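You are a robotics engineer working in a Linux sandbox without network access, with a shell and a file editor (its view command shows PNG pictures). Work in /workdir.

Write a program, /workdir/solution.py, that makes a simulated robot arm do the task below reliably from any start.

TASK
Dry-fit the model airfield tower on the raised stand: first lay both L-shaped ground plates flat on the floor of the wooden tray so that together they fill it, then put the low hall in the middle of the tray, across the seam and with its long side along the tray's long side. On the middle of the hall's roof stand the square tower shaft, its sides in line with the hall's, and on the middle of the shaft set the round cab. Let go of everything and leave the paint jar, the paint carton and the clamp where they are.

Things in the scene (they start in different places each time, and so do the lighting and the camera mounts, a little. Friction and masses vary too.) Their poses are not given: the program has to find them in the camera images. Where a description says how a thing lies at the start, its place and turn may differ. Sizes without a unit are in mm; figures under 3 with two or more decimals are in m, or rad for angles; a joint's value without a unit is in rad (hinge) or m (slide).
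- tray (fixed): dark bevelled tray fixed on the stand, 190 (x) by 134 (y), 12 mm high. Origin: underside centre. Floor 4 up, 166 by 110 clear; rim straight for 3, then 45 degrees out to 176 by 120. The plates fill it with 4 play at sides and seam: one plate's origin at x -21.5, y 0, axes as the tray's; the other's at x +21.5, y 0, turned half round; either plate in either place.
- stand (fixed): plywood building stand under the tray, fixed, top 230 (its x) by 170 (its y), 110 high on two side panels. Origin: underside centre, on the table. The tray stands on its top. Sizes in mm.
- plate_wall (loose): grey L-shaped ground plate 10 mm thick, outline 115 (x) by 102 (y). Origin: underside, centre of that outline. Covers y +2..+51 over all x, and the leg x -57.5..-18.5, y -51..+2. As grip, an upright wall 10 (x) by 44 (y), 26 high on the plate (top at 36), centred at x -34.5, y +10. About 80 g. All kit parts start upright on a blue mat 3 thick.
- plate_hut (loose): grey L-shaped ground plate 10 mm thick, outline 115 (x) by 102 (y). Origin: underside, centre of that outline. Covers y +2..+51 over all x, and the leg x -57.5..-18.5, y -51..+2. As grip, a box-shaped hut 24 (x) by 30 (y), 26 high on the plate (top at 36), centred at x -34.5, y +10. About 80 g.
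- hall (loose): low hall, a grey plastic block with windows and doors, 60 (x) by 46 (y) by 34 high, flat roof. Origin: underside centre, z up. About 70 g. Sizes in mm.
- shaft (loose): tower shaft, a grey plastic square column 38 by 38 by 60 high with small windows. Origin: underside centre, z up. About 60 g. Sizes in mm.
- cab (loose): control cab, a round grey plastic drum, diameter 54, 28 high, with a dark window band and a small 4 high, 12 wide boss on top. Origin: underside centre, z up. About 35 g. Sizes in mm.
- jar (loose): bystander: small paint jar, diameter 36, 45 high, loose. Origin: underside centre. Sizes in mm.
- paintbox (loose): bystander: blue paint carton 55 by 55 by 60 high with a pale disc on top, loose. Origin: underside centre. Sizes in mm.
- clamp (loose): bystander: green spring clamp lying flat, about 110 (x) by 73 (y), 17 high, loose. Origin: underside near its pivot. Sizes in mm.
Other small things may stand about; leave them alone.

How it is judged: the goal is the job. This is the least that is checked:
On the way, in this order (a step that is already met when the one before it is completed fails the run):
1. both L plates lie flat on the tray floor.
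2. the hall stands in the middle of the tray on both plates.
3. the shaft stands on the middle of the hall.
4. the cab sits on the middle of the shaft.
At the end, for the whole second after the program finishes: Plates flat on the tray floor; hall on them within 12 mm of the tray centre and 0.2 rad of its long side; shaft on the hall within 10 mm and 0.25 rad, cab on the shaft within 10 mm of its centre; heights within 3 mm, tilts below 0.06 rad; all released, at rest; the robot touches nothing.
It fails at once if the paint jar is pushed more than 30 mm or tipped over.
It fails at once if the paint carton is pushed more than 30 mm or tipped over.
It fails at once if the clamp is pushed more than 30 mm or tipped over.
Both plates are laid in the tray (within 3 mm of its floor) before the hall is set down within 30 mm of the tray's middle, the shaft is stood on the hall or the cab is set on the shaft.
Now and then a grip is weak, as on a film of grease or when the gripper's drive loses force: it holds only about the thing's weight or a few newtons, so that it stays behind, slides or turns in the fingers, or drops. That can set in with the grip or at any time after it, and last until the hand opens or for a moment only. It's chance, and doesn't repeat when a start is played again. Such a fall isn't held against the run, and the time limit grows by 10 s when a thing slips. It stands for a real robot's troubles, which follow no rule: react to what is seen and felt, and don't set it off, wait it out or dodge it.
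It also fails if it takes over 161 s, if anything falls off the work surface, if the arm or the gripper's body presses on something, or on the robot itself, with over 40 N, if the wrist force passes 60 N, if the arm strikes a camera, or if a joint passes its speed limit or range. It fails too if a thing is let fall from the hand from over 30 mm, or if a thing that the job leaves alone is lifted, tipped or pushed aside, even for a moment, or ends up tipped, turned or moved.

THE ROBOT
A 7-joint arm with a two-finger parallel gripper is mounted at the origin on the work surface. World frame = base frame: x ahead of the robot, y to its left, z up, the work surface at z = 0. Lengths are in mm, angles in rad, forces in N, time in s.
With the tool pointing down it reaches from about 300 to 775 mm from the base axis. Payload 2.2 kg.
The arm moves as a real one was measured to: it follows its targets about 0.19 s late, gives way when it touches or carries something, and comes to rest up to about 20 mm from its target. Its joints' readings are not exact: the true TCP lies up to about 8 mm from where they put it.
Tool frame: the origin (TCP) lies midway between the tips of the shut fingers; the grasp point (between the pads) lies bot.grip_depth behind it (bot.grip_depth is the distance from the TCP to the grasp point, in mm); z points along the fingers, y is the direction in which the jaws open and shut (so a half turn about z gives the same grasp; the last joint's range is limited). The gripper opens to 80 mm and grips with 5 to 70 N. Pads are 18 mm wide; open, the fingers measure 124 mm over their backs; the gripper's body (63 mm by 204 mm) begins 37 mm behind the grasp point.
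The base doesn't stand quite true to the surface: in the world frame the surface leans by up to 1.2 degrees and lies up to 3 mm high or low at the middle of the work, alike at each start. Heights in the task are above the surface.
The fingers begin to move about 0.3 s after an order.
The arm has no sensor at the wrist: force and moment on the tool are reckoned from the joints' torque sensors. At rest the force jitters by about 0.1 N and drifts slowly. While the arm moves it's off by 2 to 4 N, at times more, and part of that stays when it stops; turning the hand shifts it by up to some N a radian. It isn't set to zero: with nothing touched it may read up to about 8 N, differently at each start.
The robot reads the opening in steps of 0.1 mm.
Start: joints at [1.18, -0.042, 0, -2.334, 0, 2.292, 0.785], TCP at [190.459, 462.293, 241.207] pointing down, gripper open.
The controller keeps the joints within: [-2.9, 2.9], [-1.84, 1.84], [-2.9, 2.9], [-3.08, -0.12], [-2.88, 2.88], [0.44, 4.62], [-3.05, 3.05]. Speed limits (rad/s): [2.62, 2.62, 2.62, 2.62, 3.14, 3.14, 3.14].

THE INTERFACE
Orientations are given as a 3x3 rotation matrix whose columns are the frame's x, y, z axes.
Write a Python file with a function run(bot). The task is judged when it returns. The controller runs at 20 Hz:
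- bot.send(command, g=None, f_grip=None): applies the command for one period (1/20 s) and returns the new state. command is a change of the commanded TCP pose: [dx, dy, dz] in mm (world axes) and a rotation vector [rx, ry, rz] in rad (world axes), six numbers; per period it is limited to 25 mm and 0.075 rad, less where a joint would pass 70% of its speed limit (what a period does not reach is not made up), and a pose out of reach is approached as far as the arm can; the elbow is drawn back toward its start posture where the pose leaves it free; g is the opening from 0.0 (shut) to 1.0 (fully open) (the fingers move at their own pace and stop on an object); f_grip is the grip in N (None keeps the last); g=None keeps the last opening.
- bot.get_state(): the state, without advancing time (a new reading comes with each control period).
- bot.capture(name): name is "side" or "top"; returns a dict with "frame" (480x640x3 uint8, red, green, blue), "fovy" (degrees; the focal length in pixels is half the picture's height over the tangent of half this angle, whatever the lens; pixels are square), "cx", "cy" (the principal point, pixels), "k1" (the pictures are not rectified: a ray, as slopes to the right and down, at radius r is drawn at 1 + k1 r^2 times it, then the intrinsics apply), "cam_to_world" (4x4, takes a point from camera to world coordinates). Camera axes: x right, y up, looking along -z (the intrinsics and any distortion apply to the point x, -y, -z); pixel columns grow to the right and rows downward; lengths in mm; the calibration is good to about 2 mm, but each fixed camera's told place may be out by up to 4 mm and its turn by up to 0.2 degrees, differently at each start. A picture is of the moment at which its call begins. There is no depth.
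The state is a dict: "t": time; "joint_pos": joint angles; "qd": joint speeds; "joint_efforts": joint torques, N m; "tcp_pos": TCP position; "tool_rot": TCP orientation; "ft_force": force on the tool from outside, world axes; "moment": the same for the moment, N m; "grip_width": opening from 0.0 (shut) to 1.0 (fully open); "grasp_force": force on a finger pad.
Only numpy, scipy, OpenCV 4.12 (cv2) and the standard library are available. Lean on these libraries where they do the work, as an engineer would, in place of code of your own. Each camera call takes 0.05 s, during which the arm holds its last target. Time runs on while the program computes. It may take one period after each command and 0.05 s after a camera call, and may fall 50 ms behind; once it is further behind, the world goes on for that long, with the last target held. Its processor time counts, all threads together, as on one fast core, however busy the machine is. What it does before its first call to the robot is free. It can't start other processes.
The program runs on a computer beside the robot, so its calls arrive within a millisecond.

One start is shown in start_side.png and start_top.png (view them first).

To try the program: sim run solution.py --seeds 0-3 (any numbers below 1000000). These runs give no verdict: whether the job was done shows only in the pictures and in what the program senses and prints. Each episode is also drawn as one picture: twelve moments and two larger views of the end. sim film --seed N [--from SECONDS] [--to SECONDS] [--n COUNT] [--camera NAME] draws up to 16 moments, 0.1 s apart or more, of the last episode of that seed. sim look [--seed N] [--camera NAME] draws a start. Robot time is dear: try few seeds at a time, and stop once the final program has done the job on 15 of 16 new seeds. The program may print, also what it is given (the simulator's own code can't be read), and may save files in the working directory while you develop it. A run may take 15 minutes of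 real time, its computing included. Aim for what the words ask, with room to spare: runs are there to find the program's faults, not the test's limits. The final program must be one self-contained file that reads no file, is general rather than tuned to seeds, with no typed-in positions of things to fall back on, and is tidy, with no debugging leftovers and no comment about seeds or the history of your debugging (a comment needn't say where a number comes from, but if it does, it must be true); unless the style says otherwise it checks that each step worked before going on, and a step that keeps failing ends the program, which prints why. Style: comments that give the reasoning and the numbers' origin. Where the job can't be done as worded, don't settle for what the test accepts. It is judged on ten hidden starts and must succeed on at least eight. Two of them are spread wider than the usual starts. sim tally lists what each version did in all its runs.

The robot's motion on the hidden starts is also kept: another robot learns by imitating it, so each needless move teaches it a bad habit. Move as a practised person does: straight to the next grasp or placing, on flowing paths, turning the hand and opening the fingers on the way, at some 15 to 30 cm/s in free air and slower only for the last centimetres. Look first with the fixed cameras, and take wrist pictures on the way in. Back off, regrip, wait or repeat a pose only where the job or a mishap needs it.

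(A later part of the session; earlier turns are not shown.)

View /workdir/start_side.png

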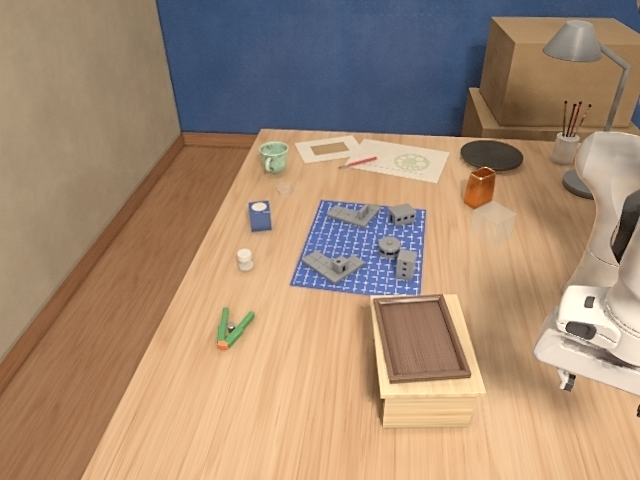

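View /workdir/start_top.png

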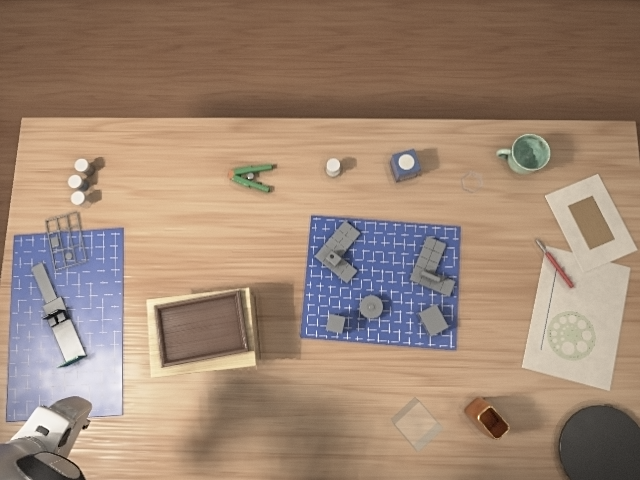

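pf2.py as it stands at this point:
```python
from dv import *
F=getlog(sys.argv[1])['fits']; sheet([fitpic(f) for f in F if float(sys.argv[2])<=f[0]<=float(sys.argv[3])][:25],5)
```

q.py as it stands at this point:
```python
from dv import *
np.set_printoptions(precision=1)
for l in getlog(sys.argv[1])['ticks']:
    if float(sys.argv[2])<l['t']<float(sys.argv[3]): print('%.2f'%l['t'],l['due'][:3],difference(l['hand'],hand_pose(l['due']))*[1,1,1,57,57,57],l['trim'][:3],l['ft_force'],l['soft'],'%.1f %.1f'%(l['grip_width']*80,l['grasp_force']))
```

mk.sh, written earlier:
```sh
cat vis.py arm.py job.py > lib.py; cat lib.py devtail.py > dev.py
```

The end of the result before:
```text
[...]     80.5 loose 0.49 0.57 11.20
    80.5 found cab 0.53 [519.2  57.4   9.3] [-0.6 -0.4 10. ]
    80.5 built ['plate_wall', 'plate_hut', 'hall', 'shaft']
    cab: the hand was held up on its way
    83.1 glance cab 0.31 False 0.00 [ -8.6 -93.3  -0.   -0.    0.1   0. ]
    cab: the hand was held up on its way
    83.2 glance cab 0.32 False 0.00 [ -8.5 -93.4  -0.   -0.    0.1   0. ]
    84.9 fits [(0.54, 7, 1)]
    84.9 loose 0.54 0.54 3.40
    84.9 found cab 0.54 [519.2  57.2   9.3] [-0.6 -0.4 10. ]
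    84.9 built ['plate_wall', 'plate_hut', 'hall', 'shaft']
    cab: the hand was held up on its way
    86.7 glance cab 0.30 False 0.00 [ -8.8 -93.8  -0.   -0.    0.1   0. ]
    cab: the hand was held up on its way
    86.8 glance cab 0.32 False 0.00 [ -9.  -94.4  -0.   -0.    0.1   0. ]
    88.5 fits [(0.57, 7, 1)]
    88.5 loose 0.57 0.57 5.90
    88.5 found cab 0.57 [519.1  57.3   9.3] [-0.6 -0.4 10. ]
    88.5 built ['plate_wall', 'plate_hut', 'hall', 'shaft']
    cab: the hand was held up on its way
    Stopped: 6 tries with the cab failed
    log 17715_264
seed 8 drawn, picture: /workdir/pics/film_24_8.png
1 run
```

```bash
cd /workdir; sim film --seed 8 --from 55 --to 84 --n 16; python3 pf2.py 17715 18 31;  cp pics/z.png pics/z2.png; python3 pf2.py 17715 53 82; python3 q.py 17715 81.5 83.4;python3 q.py 17715 66.4 68.3
```

View /workdir/pics/film_24_8.png

View /workdir/pics/z2.png

View /workdir/pics/z.png

```text
picture: /workdir/pics/part_0_8.png
81.65 [311.7  46.2 289.9] [-0.5 -0.7 -2.3 -0.5 -0.6 -0.2] [ 0.8 -1.2 -5.8] [-1.4  7.   4.2] False 79.1 0.0
81.70 [312.1  46.2 289.6] [-0.9 -0.7 -2.1 -0.5 -0.6 -0.3] [ 0.8 -1.2 -5.7] [-1.4  7.   4.3] False 79.1 0.0
81.75 [313.3  46.3 288.8] [-1.4 -0.7 -1.5 -0.5 -0.7 -0.4] [ 0.8 -1.2 -5.7] [-2.7  5.9  4.2] False 79.1 0.0
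81.80 [315.7  46.4 287.2] [-0.8 -0.6 -0.5 -0.5 -1.1 -0.1] [ 0.8 -1.2 -5.7] [-4.3  5.   3.8] False 79.1 0.0
81.85 [319.5  46.6 284.7] [ 0.3 -0.4  0.5 -0.4 -1.7  0.3] [ 0.8 -1.2 -5.7] [-5.9  4.9  4.1] False 79.1 0.0
81.90 [324.9  46.9 281. ] [ 1.5 -0.5  1.5 -0.4 -2.5  0.6] [ 0.8 -1.2 -5.7] [-5.8  4.1  4.2] False 79.1 0.0
81.95 [332.   47.2 276.2] [ 2.5 -0.7  2.4 -0.4 -3.1  0.9] [ 0.8 -1.2 -5.7] [-6.4  3.5  4.7] False 79.1 0.0
82.00 [340.5  47.7 270.4] [ 3.1 -0.9  3.1 -0.4 -3.5  1. ] [ 0.8 -1.2 -5.7] [-4.4  4.5  4.7] False 79.1 0.0
82.05 [350.2  48.2 263.8] [ 3.3 -1.   3.7 -0.4 -3.7  0.9] [ 0.8 -1.2 -5.7] [-4.3  2.3  4.7] False 79.1 0.0
82.10 [360.6  48.7 256.8] [ 3.2 -0.9  3.9 -0.3 -3.6  0.8] [ 0.8 -1.2 -5.7] [-4.5  4.4  4.8] False 79.1 0.0
82.15 [371.4  49.2 249.5] [ 3.  -0.7  3.9 -0.2 -3.4  0.6] [ 0.8 -1.2 -5.7] [-3.2  4.1  4.4] False 79.1 0.0
82.20 [382.3  49.8 242.1] [ 2.9 -0.5  3.7 -0.1 -3.   0.4] [ 0.8 -1.2 -5.7] [-3.   3.7  4.5] False 79.1 0.0
82.25 [393.2  50.3 234.7] [ 3.  -0.2  3.3 -0.1 -2.7  0.2] [ 0.8 -1.2 -5.7] [-3.3  4.1  4.9] False 79.1 0.0
82.30 [404.   50.9 227.4] [ 3.3  0.   2.8 -0.  -2.4  0.2] [ 0.8 -1.2 -5.7] [-5.   3.2  2.3] False 79.1 0.0
82.35 [414.9  51.4 220. ] [ 3.6  0.2  2.3  0.1 -2.2  0.1] [ 0.8 -1.2 -5.7] [-3.   1.2  4.3] False 79.1 0.0
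82.40 [425.8  52.  212.6] [ 3.9  0.3  1.9  0.1 -2.1  0.1] [ 0.8 -1.2 -5.7] [-2.7  2.2  3.2] False 79.1 0.0
82.45 [436.7  52.5 205.2] [ 4.   0.2  1.5  0.1 -1.9  0.1] [ 0.8 -1.2 -5.7] [-2.3  1.9  3.3] False 79.1 0.0
82.50 [447.5  53.1 197.9] [ 3.9  0.1  1.3  0.1 -1.8  0.1] [ 0.8 -1.2 -5.7] [-3.1  3.   3.2] False 79.1 0.0
82.55 [458.4  53.7 190.5] [ 3.7 -0.2  1.2  0.  -1.7  0.1] [ 0.8 -1.2 -5.7] [-3.9  1.6  2.1] False 79.1 0.0
82.60 [469.2  54.2 183.1] [ 3.4 -0.4  1.2 -0.  -1.6  0. ] [ 0.8 -1.2 -5.7] [-2.1  1.7  4. ] False 79.1 0.0
82.65 [479.6  54.7 175.8] [ 3.  -0.5  1.2 -0.1 -1.5 -0.1] [ 0.8 -1.2 -5.7] [-2.   1.9  5. ] False 79.1 0.0
82.70 [489.3  55.2 168.4] [ 2.6 -0.5  1.  -0.1 -1.3 -0.2] [ 0.8 -1.2 -5.7] [-1.6  1.5  5.9] False 79.1 0.0
82.75 [497.8  55.7 161. ] [ 2.1 -0.4  0.4 -0.2 -1.2 -0.4] [ 0.8 -1.2 -5.7] [-3.1  2.   4.1] False 79.1 0.0
82.80 [504.9  56.  153.6] [ 1.4 -0.2 -0.5 -0.2 -1.  -0.6] [ 0.8 -1.2 -5.7] [-1.9  3.5  4.9] False 79.1 0.0
82.85 [510.4  56.3 146.3] [ 0.7 -0.1 -1.7 -0.2 -0.9 -0.8] [ 0.8 -1.2 -5.7] [-0.8  1.9  3.6] False 79.7 0.0
82.90 [514.1  56.5 138.9] [-0.1 -0.  -2.9 -0.2 -0.7 -0.9] [ 0.8 -1.2 -5.7] [-1.   2.4  4.7] False 79.9 0.0
82.95 [516.5  56.6 131.5] [-0.8 -0.  -4.  -0.2 -0.7 -0.9] [ 0.8 -1.2 -5.7] [-1.5  2.1  5.1] False 79.9 0.0
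83.00 [517.7  56.7 124.1] [-1.4 -0.2 -4.8 -0.2 -0.6 -0.8] [ 0.8 -1.2 -5.7] [-1.1  0.4  4.6] False 80.0 0.0
83.05 [518.1  56.7 116.7] [-1.5 -0.1 -0.7 -0.2 -0.5 -0.4] [ 0.8 -1.2 -5.7] [-7.4  2.1 14.6] False 80.0 4.6
83.10 [518.2  56.7 109.4] [-1.4  0.1  6.8 -0.1 -0.6 -0.1] [ 0.8 -1.2 -5.7] [-9.6  2.3 24.6] False 80.0 10.6
83.20 [516.8  56.8 116.1] [ 0.2  0.2 -0.1  0.1 -0.1  0.3] [ 0.8 -1.2 -5.7] [-13.    0.4  31.1] False 80.0 13.5
83.30 [517.  57. 116.] [ 0.1  0.1  0.3  0.  -0.   0.1] [ 0.8 -1.2 -5.7] [-10.1   0.1  19.6] False 80.0 7.6
83.35 [517.  57. 116.] [ 0.2  0.1  0.4  0.  -0.1  0.1] [ 0.8 -1.2 -5.7] [-9.4  0.6 16.9] False 80.0 6.5
66.42 [ 482. -255.   33.] [-1.7  0.2  3.1 -0.3  0.4  0.1] [ 0.3 -0.5 -3.9] [ 2.7 -1.   6. ] False 43.4 0.1
66.47 [ 482. -255.   33.] [-1.7  0.2  2.9 -0.3  0.3  0.1] [ 0.4 -0.5 -4. ] [ 2.9 -1.1  5.9] False 38.5 0.1
66.53 [ 482. -255.   33.] [-1.5  0.1  2.9 -0.3  0.3  0.1] [ 0.5 -0.5 -4.2] [ 2.7 -1.3  6.2] False 37.6 34.8
66.58 [ 480.5 -254.9   35.9] [ 0.  0. -0.  0. -0. -0.] [ 0.5 -0.5 -4.2] [ 2.4 -1.3  6.5] False 37.6 34.8
66.62 [ 480.5 -254.9   35.9] [ 0.  0. -0.  0. -0. -0.] [ 0.5 -0.5 -4.2] [ 2.6 -1.3  6.4] False 37.6 34.8
66.67 [ 480.5 -254.9   35.9] [ 0.   0.  -0.1  0.  -0.  -0. ] [ 0.5 -0.5 -4.2] [ 2.7 -1.2  6.1] False 37.6 34.8
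66.72 [ 480.5 -254.9   36.2] [ 0.1 -0.  -0.3  0.  -0.  -0. ] [ 0.5 -0.5 -4.2] [ 2.8 -1.1  5.3] False 37.7 8.3
66.78 [ 480.5 -254.9   36.9] [ 0.1 -0.  -0.8  0.  -0.  -0. ] [ 0.5 -0.5 -4.2] [ 2.7 -1.3  5.1] False 37.8 2.3
66.83 [ 480.5 -254.9   38.2] [ 0.3 -0.2 -1.7 -0.  -0.1 -0. ] [ 0.5 -0.5 -4.1] [ 3.1 -1.8  5.3] False 37.8 1.9
66.88 [ 480.5 -254.9   38.6] [ 0.4 -0.2 -1.8 -0.  -0.1 -0. ] [ 0.5 -0.5 -4.1] [ 3.  -2.1  4.7] True 37.8 1.8
66.92 [ 480.6 -254.9   39. ] [ 0.4 -0.2 -2.2 -0.  -0.1 -0. ] [ 0.5 -0.5 -4.1] [ 3.  -2.1  4.3] True 37.8 1.8
66.97 [ 480.7 -254.9   39.4] [ 0.4 -0.3 -2.4 -0.1 -0.1  0. ] [ 0.5 -0.5 -4.1] [ 3.  -1.7  4.2] True 37.8 1.8
67.03 [ 480.8 -254.9   39.7] [ 0.4 -0.4 -2.4 -0.1 -0.1  0. ] [ 0.5 -0.5 -4.1] [ 2.8 -1.4  4. ] True 37.8 1.8
67.08 [ 481.  -254.9   39.6] [ 0.3 -0.4 -2.2 -0.2 -0.1  0. ] [ 0.5 -0.5 -4.1] [ 2.8 -1.7  3.8] True 37.8 1.8
67.12 [ 481.3 -254.9   39.2] [ 0.1 -0.4 -1.8 -0.2 -0.   0. ] [ 0.5 -0.5 -4.1] [ 2.7 -1.6  3.9] True 37.8 1.8
67.17 [ 481.5 -254.9   38.4] [-0.1 -0.4 -1.  -0.3  0.   0. ] [ 0.5 -0.5 -4.1] [ 2.6 -1.6  4.1] True 37.8 1.8
67.22 [ 481.7 -254.9   37.2] [-0.4 -0.3  0.1 -0.3  0.1  0. ] [ 0.5 -0.5 -4.1] [ 2.9 -1.6  4.4] True 37.8 1.8
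67.28 [ 481.8 -254.9   35.7] [-0.6 -0.2  1.3 -0.3  0.1  0. ] [ 0.5 -0.5 -4.1] [ 3.2 -1.6  4.7] True 37.8 1.8
67.33 [ 482.  -254.9   34.1] [-0.8 -0.1  2.4 -0.3  0.1  0. ] [ 0.5 -0.5 -4.1] [ 2.7 -1.8  4.9] True 37.8 1.8
67.38 [ 482.  -254.9   32.4] [-0.9 -0.1  3.1 -0.3  0.1  0. ] [ 0.5 -0.5 -4.1] [ 2.7 -2.1  4.8] True 37.8 1.8
67.42 [ 482.  -254.9   30.7] [-1.   0.   3.5 -0.3  0.1  0. ] [ 0.5 -0.5 -4.1] [ 2.1 -2.3  4.5] True 37.8 1.8
67.47 [ 482.  -254.9   29. ] [-1.   0.1  3.5 -0.3  0.1  0. ] [ 0.5 -0.5 -4.1] [ 1.8 -3.1  4.1] True 37.8 1.8
67.53 [ 482.  -254.9   27.4] [-1.1  0.2  3.3 -0.3  0.  -0. ] [ 0.5 -0.5 -4.1] [ 2.4 -2.2  3.9] True 37.8 1.8
67.58 [ 482.  -254.9   25.8] [-1.1  0.3  2.9 -0.3  0.   0. ] [ 0.5 -0.5 -4.1] [ 1.8 -2.3  4. ] True 37.8 1.8
67.62 [ 482.  -254.9   24.3] [-1.2  0.4  2.4 -0.2  0.   0. ] [ 0.5 -0.5 -4.1] [ 1.6 -1.7  3.4] True 37.8 1.8
67.67 [ 482.  -254.9   23. ] [-1.1  0.4  2.  -0.2  0.1  0. ] [ 0.5 -0.5 -4.1] [ 1.7 -1.2  4. ] True 37.8 1.8
67.72 [ 482.  -254.9   21.9] [-1.1  0.5  1.7 -0.2  0.1  0. ] [ 0.5 -0.5 -4.1] [ 2.7 -1.3  3.9] True 37.8 1.8
67.78 [ 482.  -254.9   21.1] [-0.7  0.2  2.1 -0.2  0.1  0. ] [ 0.5 -0.5 -4.1] [ 2.2 -1.3  4. ] True 37.8 1.8
67.83 [ 482.  -254.9   20.5] [-0.5  0.   2.8 -0.2  0.1  0. ] [ 0.5 -0.5 -4.1] [ 2.4 -0.6  3.8] True 37.8 1.8
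67.88 [ 482.  -254.9   20.1] [-0.5  0.   3.1 -0.2  0.1  0. ] [ 0.5 -0.5 -4.1] [ 2.1 -1.   4.6] True 37.8 1.8
67.92 [ 482.  -254.9   20. ] [-0.5  0.   3.2 -0.2  0.1  0. ] [ 0.5 -0.5 -4.1] [ 2.2 -0.9  4.4] True 37.8 1.8
67.97 [ 481.5 -254.9   23.2] [ 0. -0. -0.  0. -0. -0.] [ 0.5 -0.5 -4.1] [ 2.  -0.8  4.5] True 37.8 1.8
68.03 [ 481.5 -254.9   23.2] [ 0.  0. -0.  0. -0. -0.] [ 0.5 -0.5 -4.1] [ 2.1 -0.9  4.5] True 37.8 1.8
68.08 [ 481.5 -254.9   23.2] [ 0.  0. -0.  0. -0. -0.] [ 0.5 -0.5 -4.1] [ 2.1 -0.9  4.5] True 37.8 1.8
68.12 [ 481.5 -254.9   23.2] [ 0.  0. -0.  0. -0. -0.] [ 0.5 -0.5 -4.1] [ 2.1 -0.9  4.5] True 37.8 1.8
68.17 [ 481.5 -254.9   23.2] [-0.  0. -0.  0. -0. -0.] [ 0.5 -0.5 -4.1] [ 2.2 -0.9  4.6] True 37.8 1.8
68.22 [ 481.5 -254.9   23.2] [-0.  0. -0.  0. -0. -0.] [ 0.5 -0.5 -4.1] [ 2.2 -0.9  4.6] True 37.8 1.8
68.28 [ 481.5 -254.9   23.2] [-0. -0. -0.  0. -0. -0.] [ 0.5 -0.5 -4.1] [ 2.  -0.8  4.4] True 39.9 0.0
```

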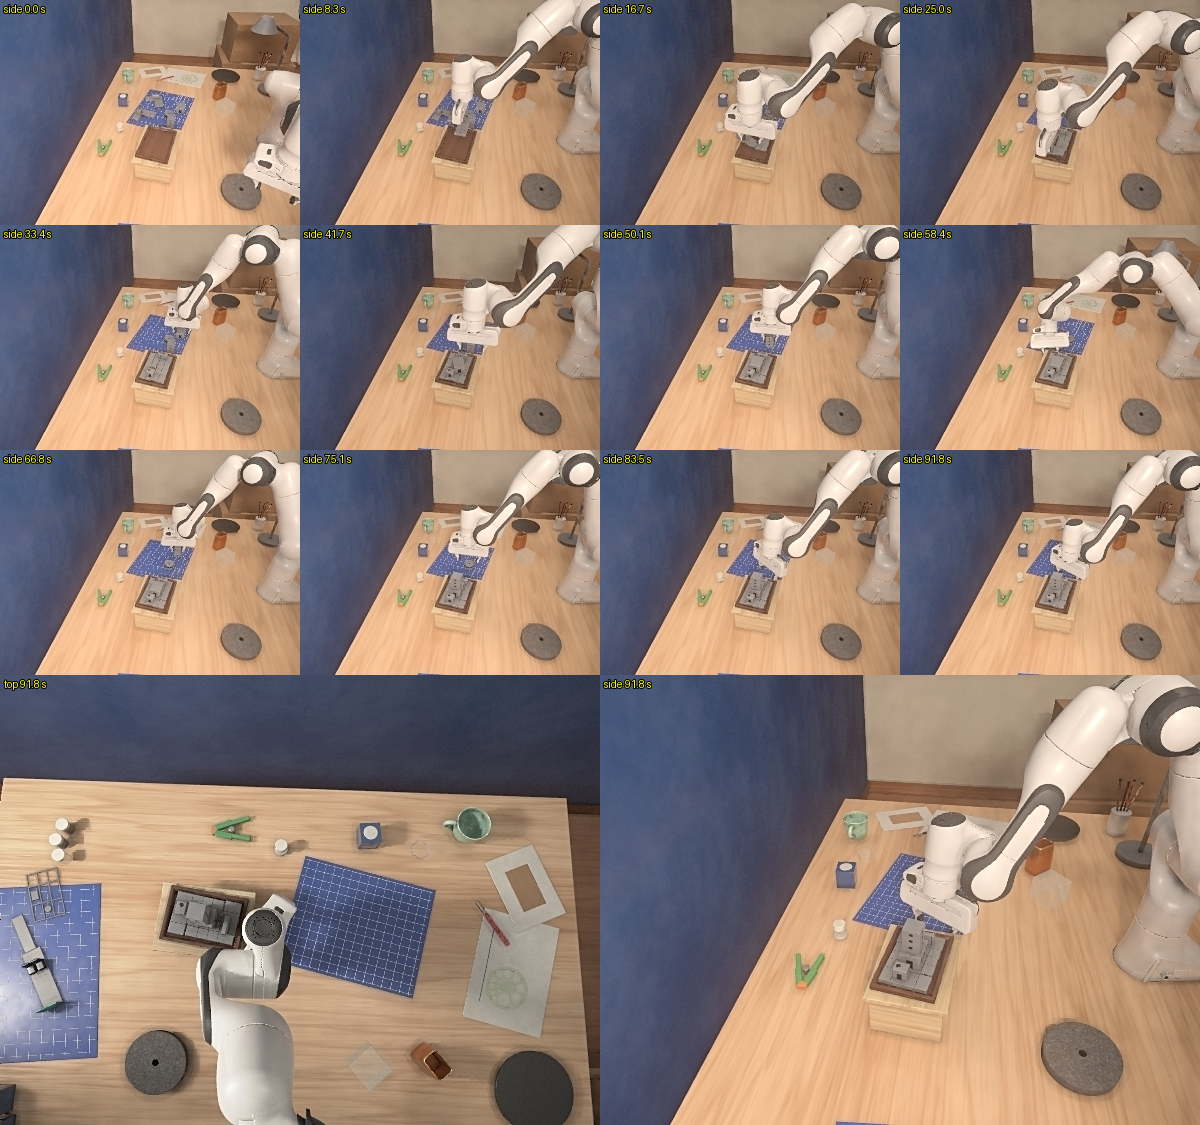

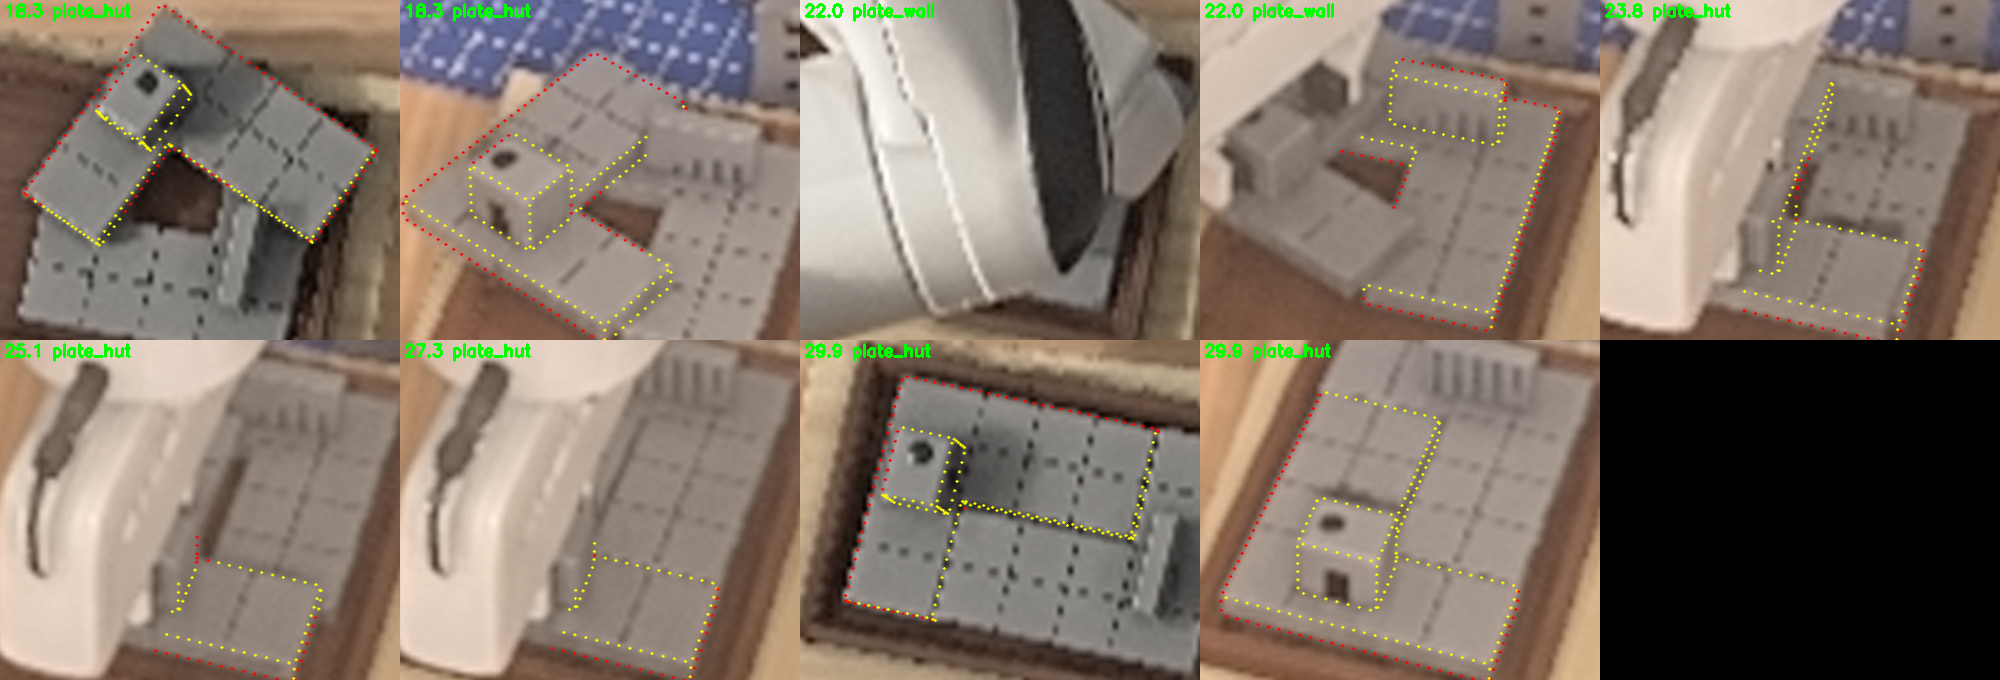

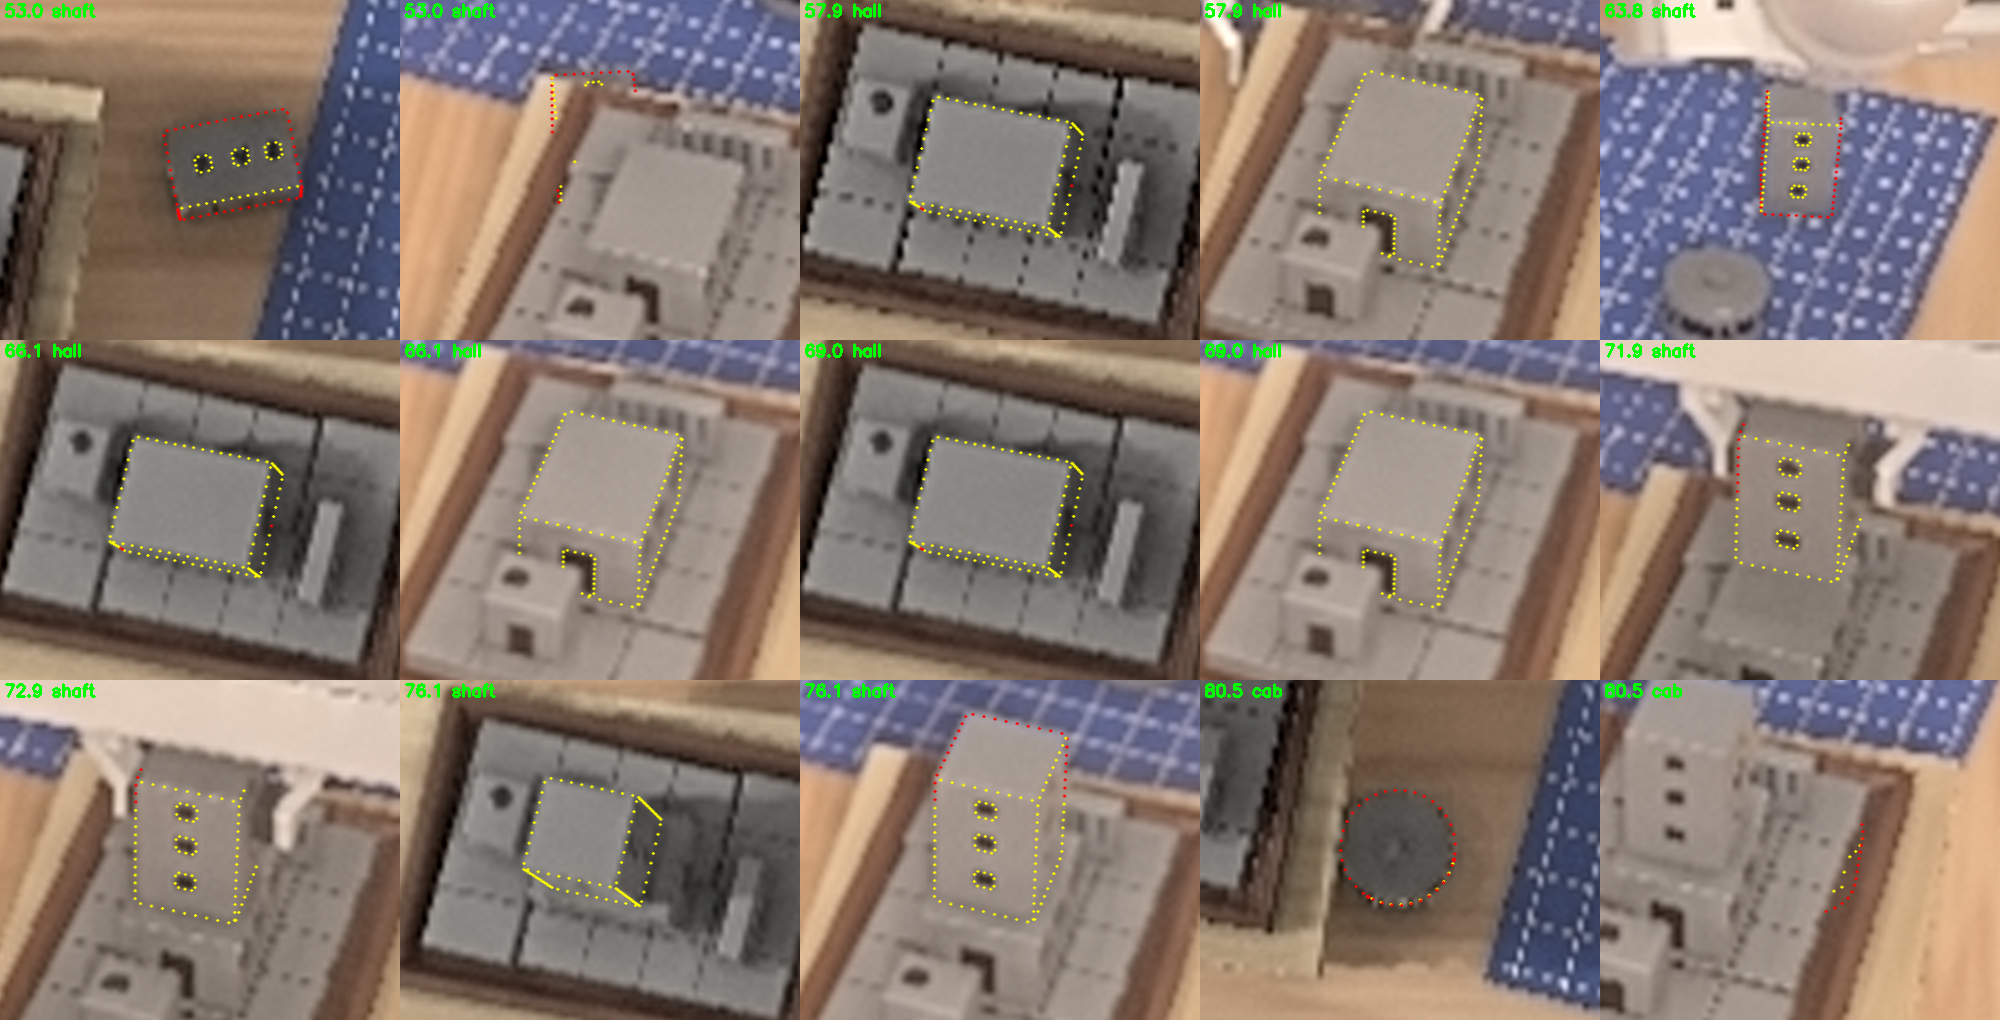

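```bash
cd /workdir && cat mk.sh && wc -l vis.py arm.py job.py && cat vis.py
```

```bash
cd /workdir && cat arm.py
```

```bash
cd /workdir && cat job.py
```

```bash
cd /workdir && cat devtail.py hook.py off.py pf.py; ls data; sim tally
```

```text
cat vis.py arm.py job.py > lib.py; cat lib.py devtail.py > dev.py
  577 vis.py
  192 arm.py
  523 job.py
 1292 total
import functools
import itertools
from collections import Counter, deque

import cv2
import numpy as np
from scipy import ndimage
from scipy.optimize import linear_sum_assignment
from scipy.spatial import ConvexHull
from scipy.spatial.transform import Rotation

cv2.setNumThreads(1)    # all threads' time is charged, so more of them gain nothing


class Failure(Exception):
    """The job cannot go on; the text says why."""


class Mishap(Exception):
    """One attempt at a part went wrong; it can be looked for and tried again."""


class WeakGrip(Mishap):
    """The part is still between the jaws, but they have lost their force."""


def DBG(**k): pass

# ---------------------------------------------------------------- geometry

def pose(x=0.0, y=0.0, z=0.0, yaw=0.0):
    c, s = np.cos(yaw), np.sin(yaw)
    return np.array([[c, -s, 0, x], [s, c, 0, y], [0, 0, 1, z], [0, 0, 0, 1.0]])


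def frame(rot, pos):
    T = np.eye(4)
    T[:3, :3], T[:3, 3] = rot, pos
    return T


def rot_of(vec):
    return cv2.Rodrigues(np.asarray(vec, float))[0]


def vec_of(rot):
    return Rotation.from_matrix(rot).as_rotvec()


def nudged(T, d):
    """T shifted by d[:3] and turned by d[3:] about its own origin, in table axes."""
    return frame(rot_of(d[3:]) @ T[:3, :3], T[:3, 3] + d[:3])


def apply(T, points):
    return np.asarray(points, float) @ T[:3, :3].T + T[:3, 3]


def yaw_of(T):
    return np.arctan2(T[1, 0], T[0, 0])


def wrap(angle, period=2 * np.pi):
    return (angle + period / 2) % period - period / 2


def difference(T, origin):
    """The nudge that takes `origin` to T."""
    return np.r_[T[:3, 3] - origin[:3, 3], vec_of(T[:3, :3] @ origin[:3, :3].T)]


UP = np.array([0, 0, 1.0])
inv = np.linalg.inv
norm = np.linalg.norm

TABLE = frame(rot_of(np.radians([0.11, 0.98, 0])), [550, 0, -2.4]) @ pose(-550)


# ---------------------------------------------------------------- shapes

def rect(x0, x1, y0, y1):
    return np.array([[x0, y0], [x1, y0], [x1, y1], [x0, y1]], float)


def box(sx, sy, cx=0.0, cy=0.0):
    return rect(cx - sx / 2, cx + sx / 2, cy - sy / 2, cy + sy / 2)


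def spread(length, step):
    """Evenly spaced places along a length, about `step` apart."""
    n = max(1, int(length / step))
    return (np.arange(n) + 0.5) * length / n


def window(bearing, wall, across, width, z0, z1, jambs=True):
    """Edge points round a dark rectangle on the upright face that lies `wall` out along `bearing`."""
    out, along = pose(yaw=bearing)[:3, :2].T
    corner = wall * out + (across - width / 2) * along
    rows = [(corner + u * along + z * UP, along, out, out, way)
            for u in spread(width, 2.5) for z, way in ((z0, -UP), (z1, UP))]
    return rows + [(corner + u * along + z * UP, UP, out, out, way)
                   for z in z0 + spread(z1 - z0, 2.5) for u, way in ((0, -along), (width, along)) if jambs]


def disc(diameter, n=24):
    a = np.arange(n) * 2 * np.pi / n
    return diameter / 2 * np.c_[np.cos(a), np.sin(a)]


class Shape:
    """A solid made of upright convex prisms (outline, bottom, top).

    The prisms serve for hiding and collision tests. What is looked for in the pictures are points
    along the edges of `drawn` (by default the same prisms) and along the borders of dark `marks`,
    each with its direction, its two faces' normals and the way outwards across it.
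    """

    def __init__(self, prisms, drawn=None, marks=(), step=4.0):
        self.corners = [np.vstack([np.c_[o, np.full(len(o), z)] for z in (z0, z1)])
                        for o, z0, z1 in prisms]
        self.planes = [np.unique(ConvexHull(c).equations.round(6), axis=0) for c in self.corners]
        self.hull = np.vstack(self.corners)
        self.middle = (self.hull.min(0) + self.hull.max(0)) / 2
        self.radius = norm(self.hull - self.middle, axis=1).max()
        rows = []
        for outline, z0, z1 in prisms if drawn is None else drawn:
            ring = np.c_[outline, np.zeros(len(outline))]
            sides = np.roll(ring, -1, 0) - ring
            along = sides / norm(sides, axis=1)[:, None]
            out = np.cross(along, UP)
            for i, start in enumerate(ring):
                for p in start + np.outer(spread(norm(sides[i]), step), along[i]):
                    rows += [(p + z * UP, along[i], out[i], lid, out[i] + lid) for z, lid in ((z1, UP), (z0, -UP))]
                rows += [(start + z * UP, UP, out[i], out[i - 1], out[i] + out[i - 1]) for z in z0 + spread(z1 - z0, step)]
        self.is_mark = np.arange(len(rows) + len(marks)) >= len(rows)
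        self.points, self.along, self.face_a, self.face_b, self.outward = np.array([*rows, *marks]).transpose(1, 0, 2)

    def depth_of(self, T, points):
        """How deep the deepest of the points lies within the solid standing at T."""
        local = (points - T[:3, 3]) @ T[:3, :3]
        return max(-(local @ planes[:, :3].T + planes[:, 3]).max(1).min() for planes in self.planes)

    def blocks(self, T, starts, ends):
        """Which of the line segments pass through the solid standing at T."""
        a = (starts - T[:3, 3]) @ T[:3, :3]
        d = (ends - starts) @ T[:3, :3]
        hit = np.zeros(len(a), bool)
        w = self.middle - a
        if not np.any((w * w).sum(1) - (w * d).sum(1) ** 2 / (d * d).sum(1) < self.radius ** 2):
            return hit
        for planes in self.planes:
            rate = d @ planes[:, :3].T + 1e-9
            t = -(a @ planes[:, :3].T + planes[:, 3] + 0.3) / rate   # 0.3 in: own edges stay visible
            enter = np.where(rate < 0, t, 0).max(1).clip(0)
            hit |= enter < np.where(rate > 0, t, 1).min(1).clip(None, 1)
        return hit


L_OUTLINE = np.array([[-57.5, -51], [-18.5, -51], [-18.5, 2], [57.5, 2], [57.5, 51], [-57.5, 51]])


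def plate_shape(grip_x, grip_y):
    grip = (box(grip_x, grip_y, -34.5, 10), 10, 36)
    return Shape([(rect(-57.5, 57.5, 2, 51), 0, 10), (rect(-57.5, -18.5, -51, 10), 0, 10), grip],
                 drawn=[(L_OUTLINE, 0, 10), grip])


SHAPES = {
    "plate_wall": plate_shape(10, 44),
    "plate_hut": plate_shape(24, 30),
    # Doors and windows were measured in side pictures. They are what shows a block against the grey plates.
    "hall": Shape([(box(60, 46), 0, 34)], marks=sum(
        [window(a, 30, 0, 12, 1, 22) for a in (0, np.pi)]
        + [window(a, 23, u, 11, 16.5, 25.5) for a in (np.pi / 2, -np.pi / 2) for u in (-20, 0, 20)], [])),
    "shaft": Shape([(box(38, 38), 0, 60)], marks=sum(
        [window(k * np.pi / 2, 19, 0, 7.5, z - 3.7, z + 3.7) for k in range(4) for z in (16, 34, 50)], [])),
    "cab": Shape([(disc(54, 36), 0, 28)], marks=sum(
        [window(k * np.pi / 18, 27, 0, 4, 11.5, 20.5, jambs=False) for k in range(36)], [])),
    "tray": Shape([(box(190, 134), 0, 12)]),
}
PLATES = ("plate_wall", "plate_hut")
BLOCKS = ("hall", "shaft", "cab")
PERIOD = {"plate_wall": 2 * np.pi, "plate_hut": 2 * np.pi, "hall": np.pi, "shaft": np.pi / 2, "cab": 0.0}
MAT_TOP, STAND_TOP = 3.0, 110.0
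# The stand in the tray's frame, 230 by 170 grown by 20 all round: the tray sits off-centre and askew.
STAND = Shape([(box(270, 210), -STAND_TOP, 0)], step=100)
RIM = Shape([(box(190, 9, 0, side * 62.5), 0, 12.5) for side in (-1, 1)]
            + [(box(9, 134, side * 90.5), 0, 12.5) for side in (-1, 1)], step=100)
# The ways a block can lie: upright, on a side, upside down.
QUARTER_X, QUARTER_Y = rot_of([np.pi / 2, 0, 0]), rot_of([0, np.pi / 2, 0])
RESTS = {name: [np.eye(3), QUARTER_X, QUARTER_X @ QUARTER_X] + [QUARTER_Y] * (name == "hall") for name in BLOCKS}
RESTS.update({name: [np.eye(3)] for name in PLATES})    # an overturned plate offers no grip
# Edge score from which a part counts as seen: right fits scored 0.35 to 0.7, an empty place about 0.2.
SEEN = 0.3


def lying(shape, rot, x, y, level):
    """The pose of a shape turned by `rot`, with its middle over (x, y) and its lowest point on `level`."""
    return frame(rot, np.r_[np.array([x, y]) - (rot @ shape.middle)[:2], level - (shape.hull @ rot[2]).min()])


# ---------------------------------------------------------------- pictures

class View:
    """One picture with its camera model, in the table frame."""

    def __init__(self, shot, like=None):
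        self.rgb = shot["frame"]
        self.focal = self.rgb.shape[0] / 2 / np.tan(np.radians(shot["fovy"]) / 2)
        self.centre, self.k1 = np.array([shot["cx"], shot["cy"]]), shot["k1"]
        self.told = inv(TABLE) @ np.asarray(shot["cam_to_world"])
        self.T = self.told if like is None else like.T
        rgb = self.rgb.astype(np.float32)
        self.luma = cv2.cvtColor(rgb, cv2.COLOR_RGB2GRAY)
        self.red_blue = rgb[..., 0] - rgb[..., 2]
        self.grey = 0.05 if like is None else like.grey

    @property
    def tint(self):
        """Red minus blue, less the light's own cast: 0 on the kit, < 0 on the mat, > 0 on wood."""
        return self.red_blue - np.float32(self.grey) * self.luma

    @property
    def greyness(self):
        """1 where the picture has the kit's colour, 0 on mat and wood."""
        return np.exp(-np.square(np.square(self.tint / (self.luma + 10) / 0.14)))

    @functools.cached_property
    def edge_maps(self):
        """For eight directions, how much an edge in brightness or greyness runs within a pixel of each pixel."""
        slopes = [[cv2.Sobel(image, cv2.CV_32F, *d, scale=1 / 8) for d in ((1, 0), (0, 1))]
                  for image in (np.log(self.luma + 10), cv2.GaussianBlur(self.greyness, (0, 0), 1))]
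        maps = []
        for angle in np.arange(8) * np.pi / 8:
            steep = [np.abs(cv2.addWeighted(x, np.cos(angle), y, np.sin(angle), 0)) for x, y in slopes]
            maps.append(cv2.blur(cv2.dilate(sum(g / (g + 0.1) for g in steep), np.ones((2, 2), np.uint8), anchor=(0, 0)), (2, 2)))
        return np.array(maps)

    def project(self, points, T=None):
        p = apply(inv(self.T if T is None else T), points)
        slope = p[..., :2] * [1, -1] / -p[..., 2:]
        return self.centre + self.focal * slope * (1 + self.k1 * (slope ** 2).sum(-1, keepdims=True))

    def plan(self, image, z):
        """The image redrawn as a map of the level z: rows along x, columns along y."""
        return sample(image, self.project(np.dstack([GRID, np.full(GRID.shape[:2], z)])))

    def silhouette(self, shape, T):
        mask = np.zeros(self.luma.shape, np.uint8)
        for corners in shape.corners:
            px = np.round(self.project(apply(T, corners)) * 16).astype(np.int32)
            cv2.fillConvexPoly(mask, cv2.convexHull(px), 1, shift=4)
        return mask


CELL = 2.5      # about one pixel of the top camera
GRID = np.dstack(np.meshgrid(np.arange(200, 900, CELL), np.arange(-640, 640, CELL), indexing="ij"))


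def sample(image, px):
    return cv2.remap(image, px.astype(np.float32), None, cv2.INTER_LINEAR, borderMode=cv2.BORDER_REPLICATE)


class Edges:
    """The edges of one thing that one camera should see, and how edge-like the
    picture is along each edge point's normal, up to `reach` pixels either way."""

    STEP = 0.25     # pixels

    def __init__(self, view, name, T, reach, covers=(), greys=()):
        shape, eye = SHAPES[name], view.T[:3, 3]
        R = T[:3, :3]
        P = apply(T, shape.points)
        a, b = shape.face_a @ R.T, shape.face_b @ R.T
        facing_a, facing_b = ((n * (eye - P)).sum(1) / norm(eye - T[:3, 3]) for n in (a, b))
        rim = (facing_a > 0) != (facing_b > 0)
        crease = (facing_a > 0) & (facing_b > 0) & ((a * b).sum(1) < 0.5)   # a drum's facets make none
        keep = rim | crease | shape.is_mark & (facing_a > 0.4)
        if name == "tray":
            keep = rim
        keep = np.flatnonzero(keep)
        for other, at in [(shape, T), *covers, *greys]:
            keep = keep[~other.blocks(at, P[keep], eye)]
        self.view, self.local, P, rim = view, shape.points[keep], P[keep], rim[keep]
        self.count = len(keep)
        if not self.count:
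            return
        self.px = view.project(P)
        along = view.project(P + shape.along[keep] @ R.T) - self.px
        length = norm(along, axis=1)
        self.weight = (length / 0.45).clip(0, 1)     # foreshortened edges cover fewer pixels
        normal = along[:, ::-1] * [1, -1] / length[:, None]
        outward = shape.outward[keep] @ R.T
        self.normal = normal * np.sign(((view.project(P + outward) - self.px) * normal).sum(1))[:, None]
        # Only where no other grey thing lies behind the edge does the colour change across it.
        beside = P + 4 * outward
        for other, at in [(shape, T), *greys]:
            rim &= ~other.blocks(at, beside + 0.3 * (beside - eye), eye)
        self.rim = rim

        pad = 8
        half = int(reach / self.STEP)
        self.offsets = np.arange(-half, half + 1) * self.STEP
        line = np.arange(-half - pad, half + pad + 1) * self.STEP
        where = self.px[:, None] + line[:, None] * self.normal[:, None]
        side = (self.normal[:, ::-1] * [1, -1])[:, None]
        luma, red_blue = (sum(sample(im, where + k * side) for k in (-0.7, 0, 0.7)) / 3
                          for im in (view.luma, view.red_blue))

        def across(values, k):
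            n = values.shape[1]
            return values[:, pad + k:n - pad + k], values[:, pad - k:n - pad - k]

        outer, inner = across(luma, 3)
        rise = (outer - inner) / (2 * luma.mean(1, keepdims=True) + 20)
        if name == "tray":
            # Dark on pale plywood. The edge of the tray's shadow is that too, so the inner
            # side must also be as dark as the tray's own floor.
            floor = np.median(sample(view.luma, view.project(apply(T, [np.c_[box(120, 80), [4] * 4]]))))
            dark = (1.9 - across(luma, 6)[1] / floor * 0.8).clip(0.2, 1)
            self.score = rise.clip(0) / (rise.clip(0) + 0.1) * dark
        else:
            outer, inner = across(np.abs(red_blue - view.grey * luma), 7)
            colour = (outer - 1.5 * inner).clip(0) * rim[:, None]
            self.score = np.abs(rise) / (np.abs(rise) + 0.1) * 0.7 + colour / (colour + 25)
            mark = shape.is_mark[keep]
            self.score[mark] = 1.3 * rise[mark].clip(0) / (rise[mark].clip(0) + 0.15)

    def jacobian(self, T):
        """Pixels along the normals per mm and rad of nudging T."""
        P = apply(T, self.local)
        move = np.stack([((self.view.project(P + e) - self.px) * self.normal).sum(1) for e in np.eye(3)], 1)
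        return np.hstack([move, np.cross(P - T[:3, 3], move)])

    def found(self):
        """Offset of the best edge point on each normal, and how far to trust it."""
        best = self.score.argmax(1)
        inside = (best > 0) & (best < len(self.offsets) - 1)
        return self.offsets[best], self.weight * self.score.max(1) * inside


def search(views, name, T, spans, covers=(), greys=()):
    """Try a grid of nudges of T (spans: six lists of values); return the best pose and its mean score."""
    tries = np.array(list(itertools.product(*spans)), np.float32)
    reach = 2 + 0.6 * (np.abs(tries[:, :3]).max() * 1.5 + 70 * np.abs(tries[:, 3:]).max())
    total, weight = np.zeros(len(tries)), 1e-9
    for view in views:
        e = Edges(view, name, T, reach, covers, greys)
        if e.count:
            shift = tries @ (e.jacobian(T).T / e.STEP).astype(np.float32)
            column = (shift + len(e.offsets) / 2).astype(np.int32).clip(0, len(e.offsets) - 1)
            total += e.score[np.arange(e.count), column] @ e.weight
            weight += e.weight.sum()
    return nudged(T, tries[total.argmax()]), total.max() / weight


def solve(J, offset, trust, stiffness, away, scale=0.6):
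    """The step that brings edges onto the offsets found for them (Cauchy weights, `scale`
    pixels wide), against a prior of the given stiffness from which we are already `away`."""
    d = np.zeros(J.shape[1])
    for _ in range(5):
        w = trust / (1 + ((offset - J @ d) / scale) ** 2)
        d = np.linalg.solve(J.T * w @ J + np.diag(stiffness), J.T * w @ offset - stiffness * away)
    return d


def refine(views, name, T, sigma, covers=(), greys=(), prior=None):
    """Robust Gauss-Newton fit to the nearest edges. sigma says how far (mm, rad) each of the
    six freedoms may be expected to lie from `prior`. Returns the pose and its mean score."""
    prior = T if prior is None else prior
    score = 0.0
    for reach in (2.0, 1.5, 1.25):
        seen = [e for e in (Edges(v, name, T, reach, covers, greys) for v in views) if e.count]
        if not seen:
            break
        J = np.vstack([e.jacobian(T) for e in seen])
        offset, trust = np.hstack([e.found() for e in seen])
        T = nudged(T, solve(J, offset, trust, 1 / np.square(sigma), difference(T, prior)))
        score = sum(e.score[:, len(e.offsets) // 2] @ e.weight for e in seen) / sum(e.weight.sum() for e in seen)
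    return T, score


def clearest(views, name, T, covers, greys):
    """The edge score of the pose in the view that shows it best."""
    seen = [Edges(view, name, T, 0, covers, greys) for view in views]
    return max((e.score[:, 0] @ e.weight / e.weight.sum() for e in seen if e.count > 25), default=0.0)


FLAT = np.array([10, 10, 1e-3, 1e-5, 1e-5, 0.2])     # a thing lying on a known level


def span(reach, step):
    return np.arange(-round(reach / step), round(reach / step) + 1) * step


def settle(views, name, T, reach=8, turn=0.12, covers=(), greys=()):
    """The pose of a thing known to stand on T's level, near T."""
    turns = [0] if name == "cab" and abs(T[2, 2]) > 0.7 else span(turn, 0.03)
    T, _ = search(views, name, T, [span(reach, 1.5), span(reach, 1.5), [0], [0], [0], turns], covers, greys)
    return refine(views, name, T, FLAT, covers, greys)


def template(outline, yaw, border):
    """A plan-view filter: mean inside the outline minus mean in a border around it."""
    half = int((norm(outline, axis=1).max() + border) / CELL) + 2
    inside = np.zeros((2 * half + 1,) * 2, np.uint8)
    cells = outline @ pose(yaw=yaw)[:2, :2].T / CELL + half
    cv2.fillPoly(inside, [np.round(cells[:, ::-1] * 16).astype(np.int32)], 1, shift=4)
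    ring = cv2.dilate(inside, np.ones((3, 3), np.uint8), iterations=int(border / CELL)) - inside
    return (inside / inside.sum() - ring / ring.sum()).astype(np.float32)


def match(plan, region, outline, yaws, border=8):
    """Best fit of an outline to a plan view with its origin in `region`: (score, x, y, yaw)."""
    window = ndimage.find_objects(region.astype(np.uint8))[0]
    window = tuple(slice(max(0, s.start - 20), s.stop + 20) for s in window)
    best = (-np.inf,)
    for yaw in yaws:
        response = cv2.filter2D(plan[window], -1, template(outline, yaw, border), borderType=cv2.BORDER_CONSTANT)
        _, value, _, (col, row) = cv2.minMaxLoc(response, region[window].astype(np.uint8))
        best = max(best, (value, *GRID[window][row, col], yaw))
    return best


def find_tray(top):
    """The tray is the one dark, warm-coloured rectangle of its size with a pale border."""
    luma = top.plan(top.luma, STAND_TOP + 12)
    warm = top.plan(top.tint / (top.luma + 10), STAND_TOP + 12) > 0.12
    dark = (np.log(np.median(luma) / (luma + 1)).clip(0, 0.7) * warm).astype(np.float32)
    in_reach = (norm(GRID, axis=2) < 800) & (GRID[..., 0] < 760)
    core = ndimage.minimum_filter(ndimage.uniform_filter(dark, 3), 30) * in_reach
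    _, x, y, yaw = match(dark, core > 0.6 * core.max(), box(190, 134), np.radians(np.arange(0, 180, 4)))
    return settle([top], "tray", pose(x, y, STAND_TOP, yaw))


def find_mat(top):
    """The blue mats within the arm's reach, as a mask on GRID."""
    blue = (top.plan(top.tint / (top.luma + 10), MAT_TOP) < -0.18).astype(np.uint8)
    # Closing bridges the parts and the printed grid; opening drops the blue carton.
    mat = cv2.morphologyEx(cv2.morphologyEx(blue, cv2.MORPH_CLOSE, np.ones((27, 27), np.uint8)),
                           cv2.MORPH_OPEN, np.ones((41, 41), np.uint8))
    return (mat > 0) & (norm(GRID, axis=2) < 820)


def solids(things, but=None):
    return [(SHAPES[name], T) for name, T in things.items() if name not in ("tray", but)]


def sweep(views, name, T, reach, covers=(), greys=(), maps=None):
    """Like settle, but over any turn about the vertical and a wide `reach`. The shape's edge points
    are slid over each view's edge maps (or `maps`); the best few places are then fitted properly."""
    middle = apply(T, SHAPES[name].middle)
    shifts = np.array(list(itertools.product(span(reach, 3), span(reach, 3), [0])))
    moves = [np.round(view.project(middle + shifts) - view.project(middle)).astype(np.int32) for view in views]
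    period = PERIOD[name] if abs(T[2, 2]) > 0.7 else 2 * np.pi
    tries = []
    for yaw in np.arange(0, period + 1e-3, 8 / SHAPES[name].radius):      # the far corners move 8 a step
        turned = pose(*middle, yaw) @ pose(*-middle) @ T
        total = np.zeros(len(shifts))
        for view, move, edge_maps in zip(views, moves, maps or [view.edge_maps for view in views]):
            e = Edges(view, name, turned, 0)
            bins, rows, columns = edge_maps.shape
            way = np.round(np.arctan2(*e.normal.T[::-1]) / np.pi * bins).astype(np.int32) % bins
            index = (way * rows * columns + np.round(e.px).astype(np.int32) @ [1, columns])[::2]
            total += edge_maps.take((move @ [1, columns])[:, None] + index, mode="clip") @ e.weight[::2] / e.weight.sum()
        tries.append((total.max(), pose(*shifts[total.argmax()]) @ turned))
    tries.sort(key=lambda fit: -fit[0])
    return max((settle(views, name, T, 6, 0.15, covers, greys) for _, T in tries[:4]), key=lambda fit: fit[1])


def loosen(views, name, T, covers, greys):
    """Fit all six freedoms of a thing that may lean on something."""
    for _ in range(2):
        T, _ = search(views, name, T, [span(5, 2.5), span(5, 2.5), span(9, 3), span(0.15, 0.05), span(0.15, 0.05), [0]],
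                      covers, greys)
        T, score = refine(views, name, T, np.array([9, 9, 9, 0.1, 0.1, 0.1]), covers, greys)
    return T, score


def outline_mask(view, bodies, grow):
    mask = np.zeros(view.luma.shape, np.uint8)
    for shape, T in bodies:
        mask |= view.silhouette(shape, T)
    return cv2.dilate(mask, np.ones((3, 3), np.uint8), iterations=grow) > 0


def greyness_of(views, name, T, covers):
    """How much of what should be the part is the kit's grey, in the view where that is least."""
    shares = []
    for view in views:
        inside = cv2.erode(view.silhouette(SHAPES[name], T), np.ones((5, 5), np.uint8)) > 0
        inside &= ~outline_mask(view, covers, 1)
        if inside.sum() > 30:
            shares.append(view.greyness[inside].mean())
    return min(shares, default=1.0)


def blobs(plan, region, most):
    """Middles of the thickest patches in a plan view, of those 22 to 72 across."""
    depth = ndimage.gaussian_filter(ndimage.distance_transform_edt(plan > 0.5), 1) * CELL
    depth *= region * (ndimage.maximum_filter(depth, 15) < 36)
    spots = []
    while depth.max() > 11 and len(spots) < most:
        spots.append(GRID[np.unravel_index(depth.argmax(), depth.shape)])
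        depth[norm(GRID - spots[-1], axis=2) < 40] = 0
    return spots


def align(views, things, reaches):
    """Bundle adjustment: correct both cameras' poses and the things' places together, so that
    what the two cameras say agrees far better than their calibration does."""
    size = 12 + 3 * len(things)
    # Standard deviations that go with errors of up to 4 mm and 0.2 degrees.
    stiffness = 1 / np.square(np.r_[np.tile([2.5] * 3 + [0.002] * 3, 2), np.tile([30, 30, 1], len(things))])
    for reach in reaches:
        rows, finds = [], []
        for i, (name, T) in enumerate(things.items()):
            covers = [(STAND, things["tray"])] * (name != "tray")
            for c, view in enumerate(views):
                e = Edges(view, name, T, reach, covers, solids(things, name))
                if e.count:
                    J, row = e.jacobian(T), np.zeros((e.count, size))
                    row[:, 6 * c:6 * c + 6] = -np.c_[J[:, :3], np.cross(apply(T, e.local) - view.T[:3, 3], J[:, :3])]
                    row[:, 12 + 3 * i:15 + 3 * i] = J[:, [0, 1, 5]]
                    rows.append(row)
                    finds.append(e.found())
        away = np.r_[(*(difference(v.T, v.told) for v in views), np.zeros(size - 12))]
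        d = solve(np.vstack(rows), *np.hstack(finds), stiffness, away, max(0.6, reach / 3))
        for c, view in enumerate(views):
            view.T = nudged(view.T, d[6 * c:6 * c + 6])
        for name, (dx, dy, turn) in zip(things, d[12:].reshape(-1, 3)):
            things[name] = nudged(things[name], [dx, dy, 0, 0, 0, turn])


def survey(top, side):
    """Poses of the tray and the five parts, and the mat's mask. Corrects the two views."""
    views = [top, side]
    things = {"tray": find_tray(top)[0]}
    covers = [(STAND, things["tray"])]
    mat = find_mat(top)
    if not mat.any():
        raise Failure("no blue mat in view")
    grey = cv2.morphologyEx(top.greyness, cv2.MORPH_OPEN, np.ones((3, 3), np.uint8))
    for name in PLATES:     # the names are provisional: the outlines are alike
        _, x, y, yaw = match(top.plan(grey, MAT_TOP + 10), mat, L_OUTLINE, np.radians(np.arange(0, 360, 6)))
        things[name] = settle([top], name, pose(x, y, MAT_TOP, yaw))[0]
        grey *= 1 - cv2.dilate(top.silhouette(SHAPES[name], things[name]), np.ones((3, 3), np.uint8))
    align(views, things, (5, 3))
    for view in views:      # the plates serve as a grey card
        card = sum(cv2.erode(view.silhouette(SHAPES[n], things[n]), np.ones((5, 5), np.uint8)) for n in PLATES) > 0
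        view.grey = np.median(view.red_blue[card] / (view.luma[card] + 1))
    fits = [[settle(views, name, things[spot], 3, 0.03, covers) for name in PLATES] for spot in PLATES]
    scores = assign(things, PLATES, fits)

    # The blocks are what else is grey on the mat.
    between = (things[PLATES[0]][:2, 3] + things[PLATES[1]][:2, 3]) / 2
    region = (cv2.dilate(mat.astype(np.uint8), np.ones((9, 9), np.uint8)) > 0) & (norm(GRID - between, axis=2) < 330)
    fits = [[sweep(views, name, pose(*spot, MAT_TOP), 15, covers, solids(things)) for name in BLOCKS]
            for spot in blobs(top.plan(grey, MAT_TOP + 30), region, 7)]
    if len(fits) < len(BLOCKS):
        raise Failure("the hall, shaft and cab are not all in view on the mat")
    scores += assign(things, BLOCKS, fits)
    align(views, things, (2, 1.5))
    things["tray"] = settle(views, "tray", things["tray"], 6, 0.03)[0]
    align(views, things, (1.5, 1.5))
    DBG(scores=scores, fits=fits)
    if min(scores) < SEEN:
        raise Failure("a part on the mat was not recognised")
    return things, mat


def assign(things, names, fits):
    """Give each name one of the spots (rows of fits), with the best total score."""
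    scores = np.array([[score for _, score in row] for row in fits])
    spots, columns = linear_sum_assignment(-scores)
    things.update({names[c]: fits[s][c][0] for s, c in zip(spots, columns)})
    return list(scores[spots, columns])
```

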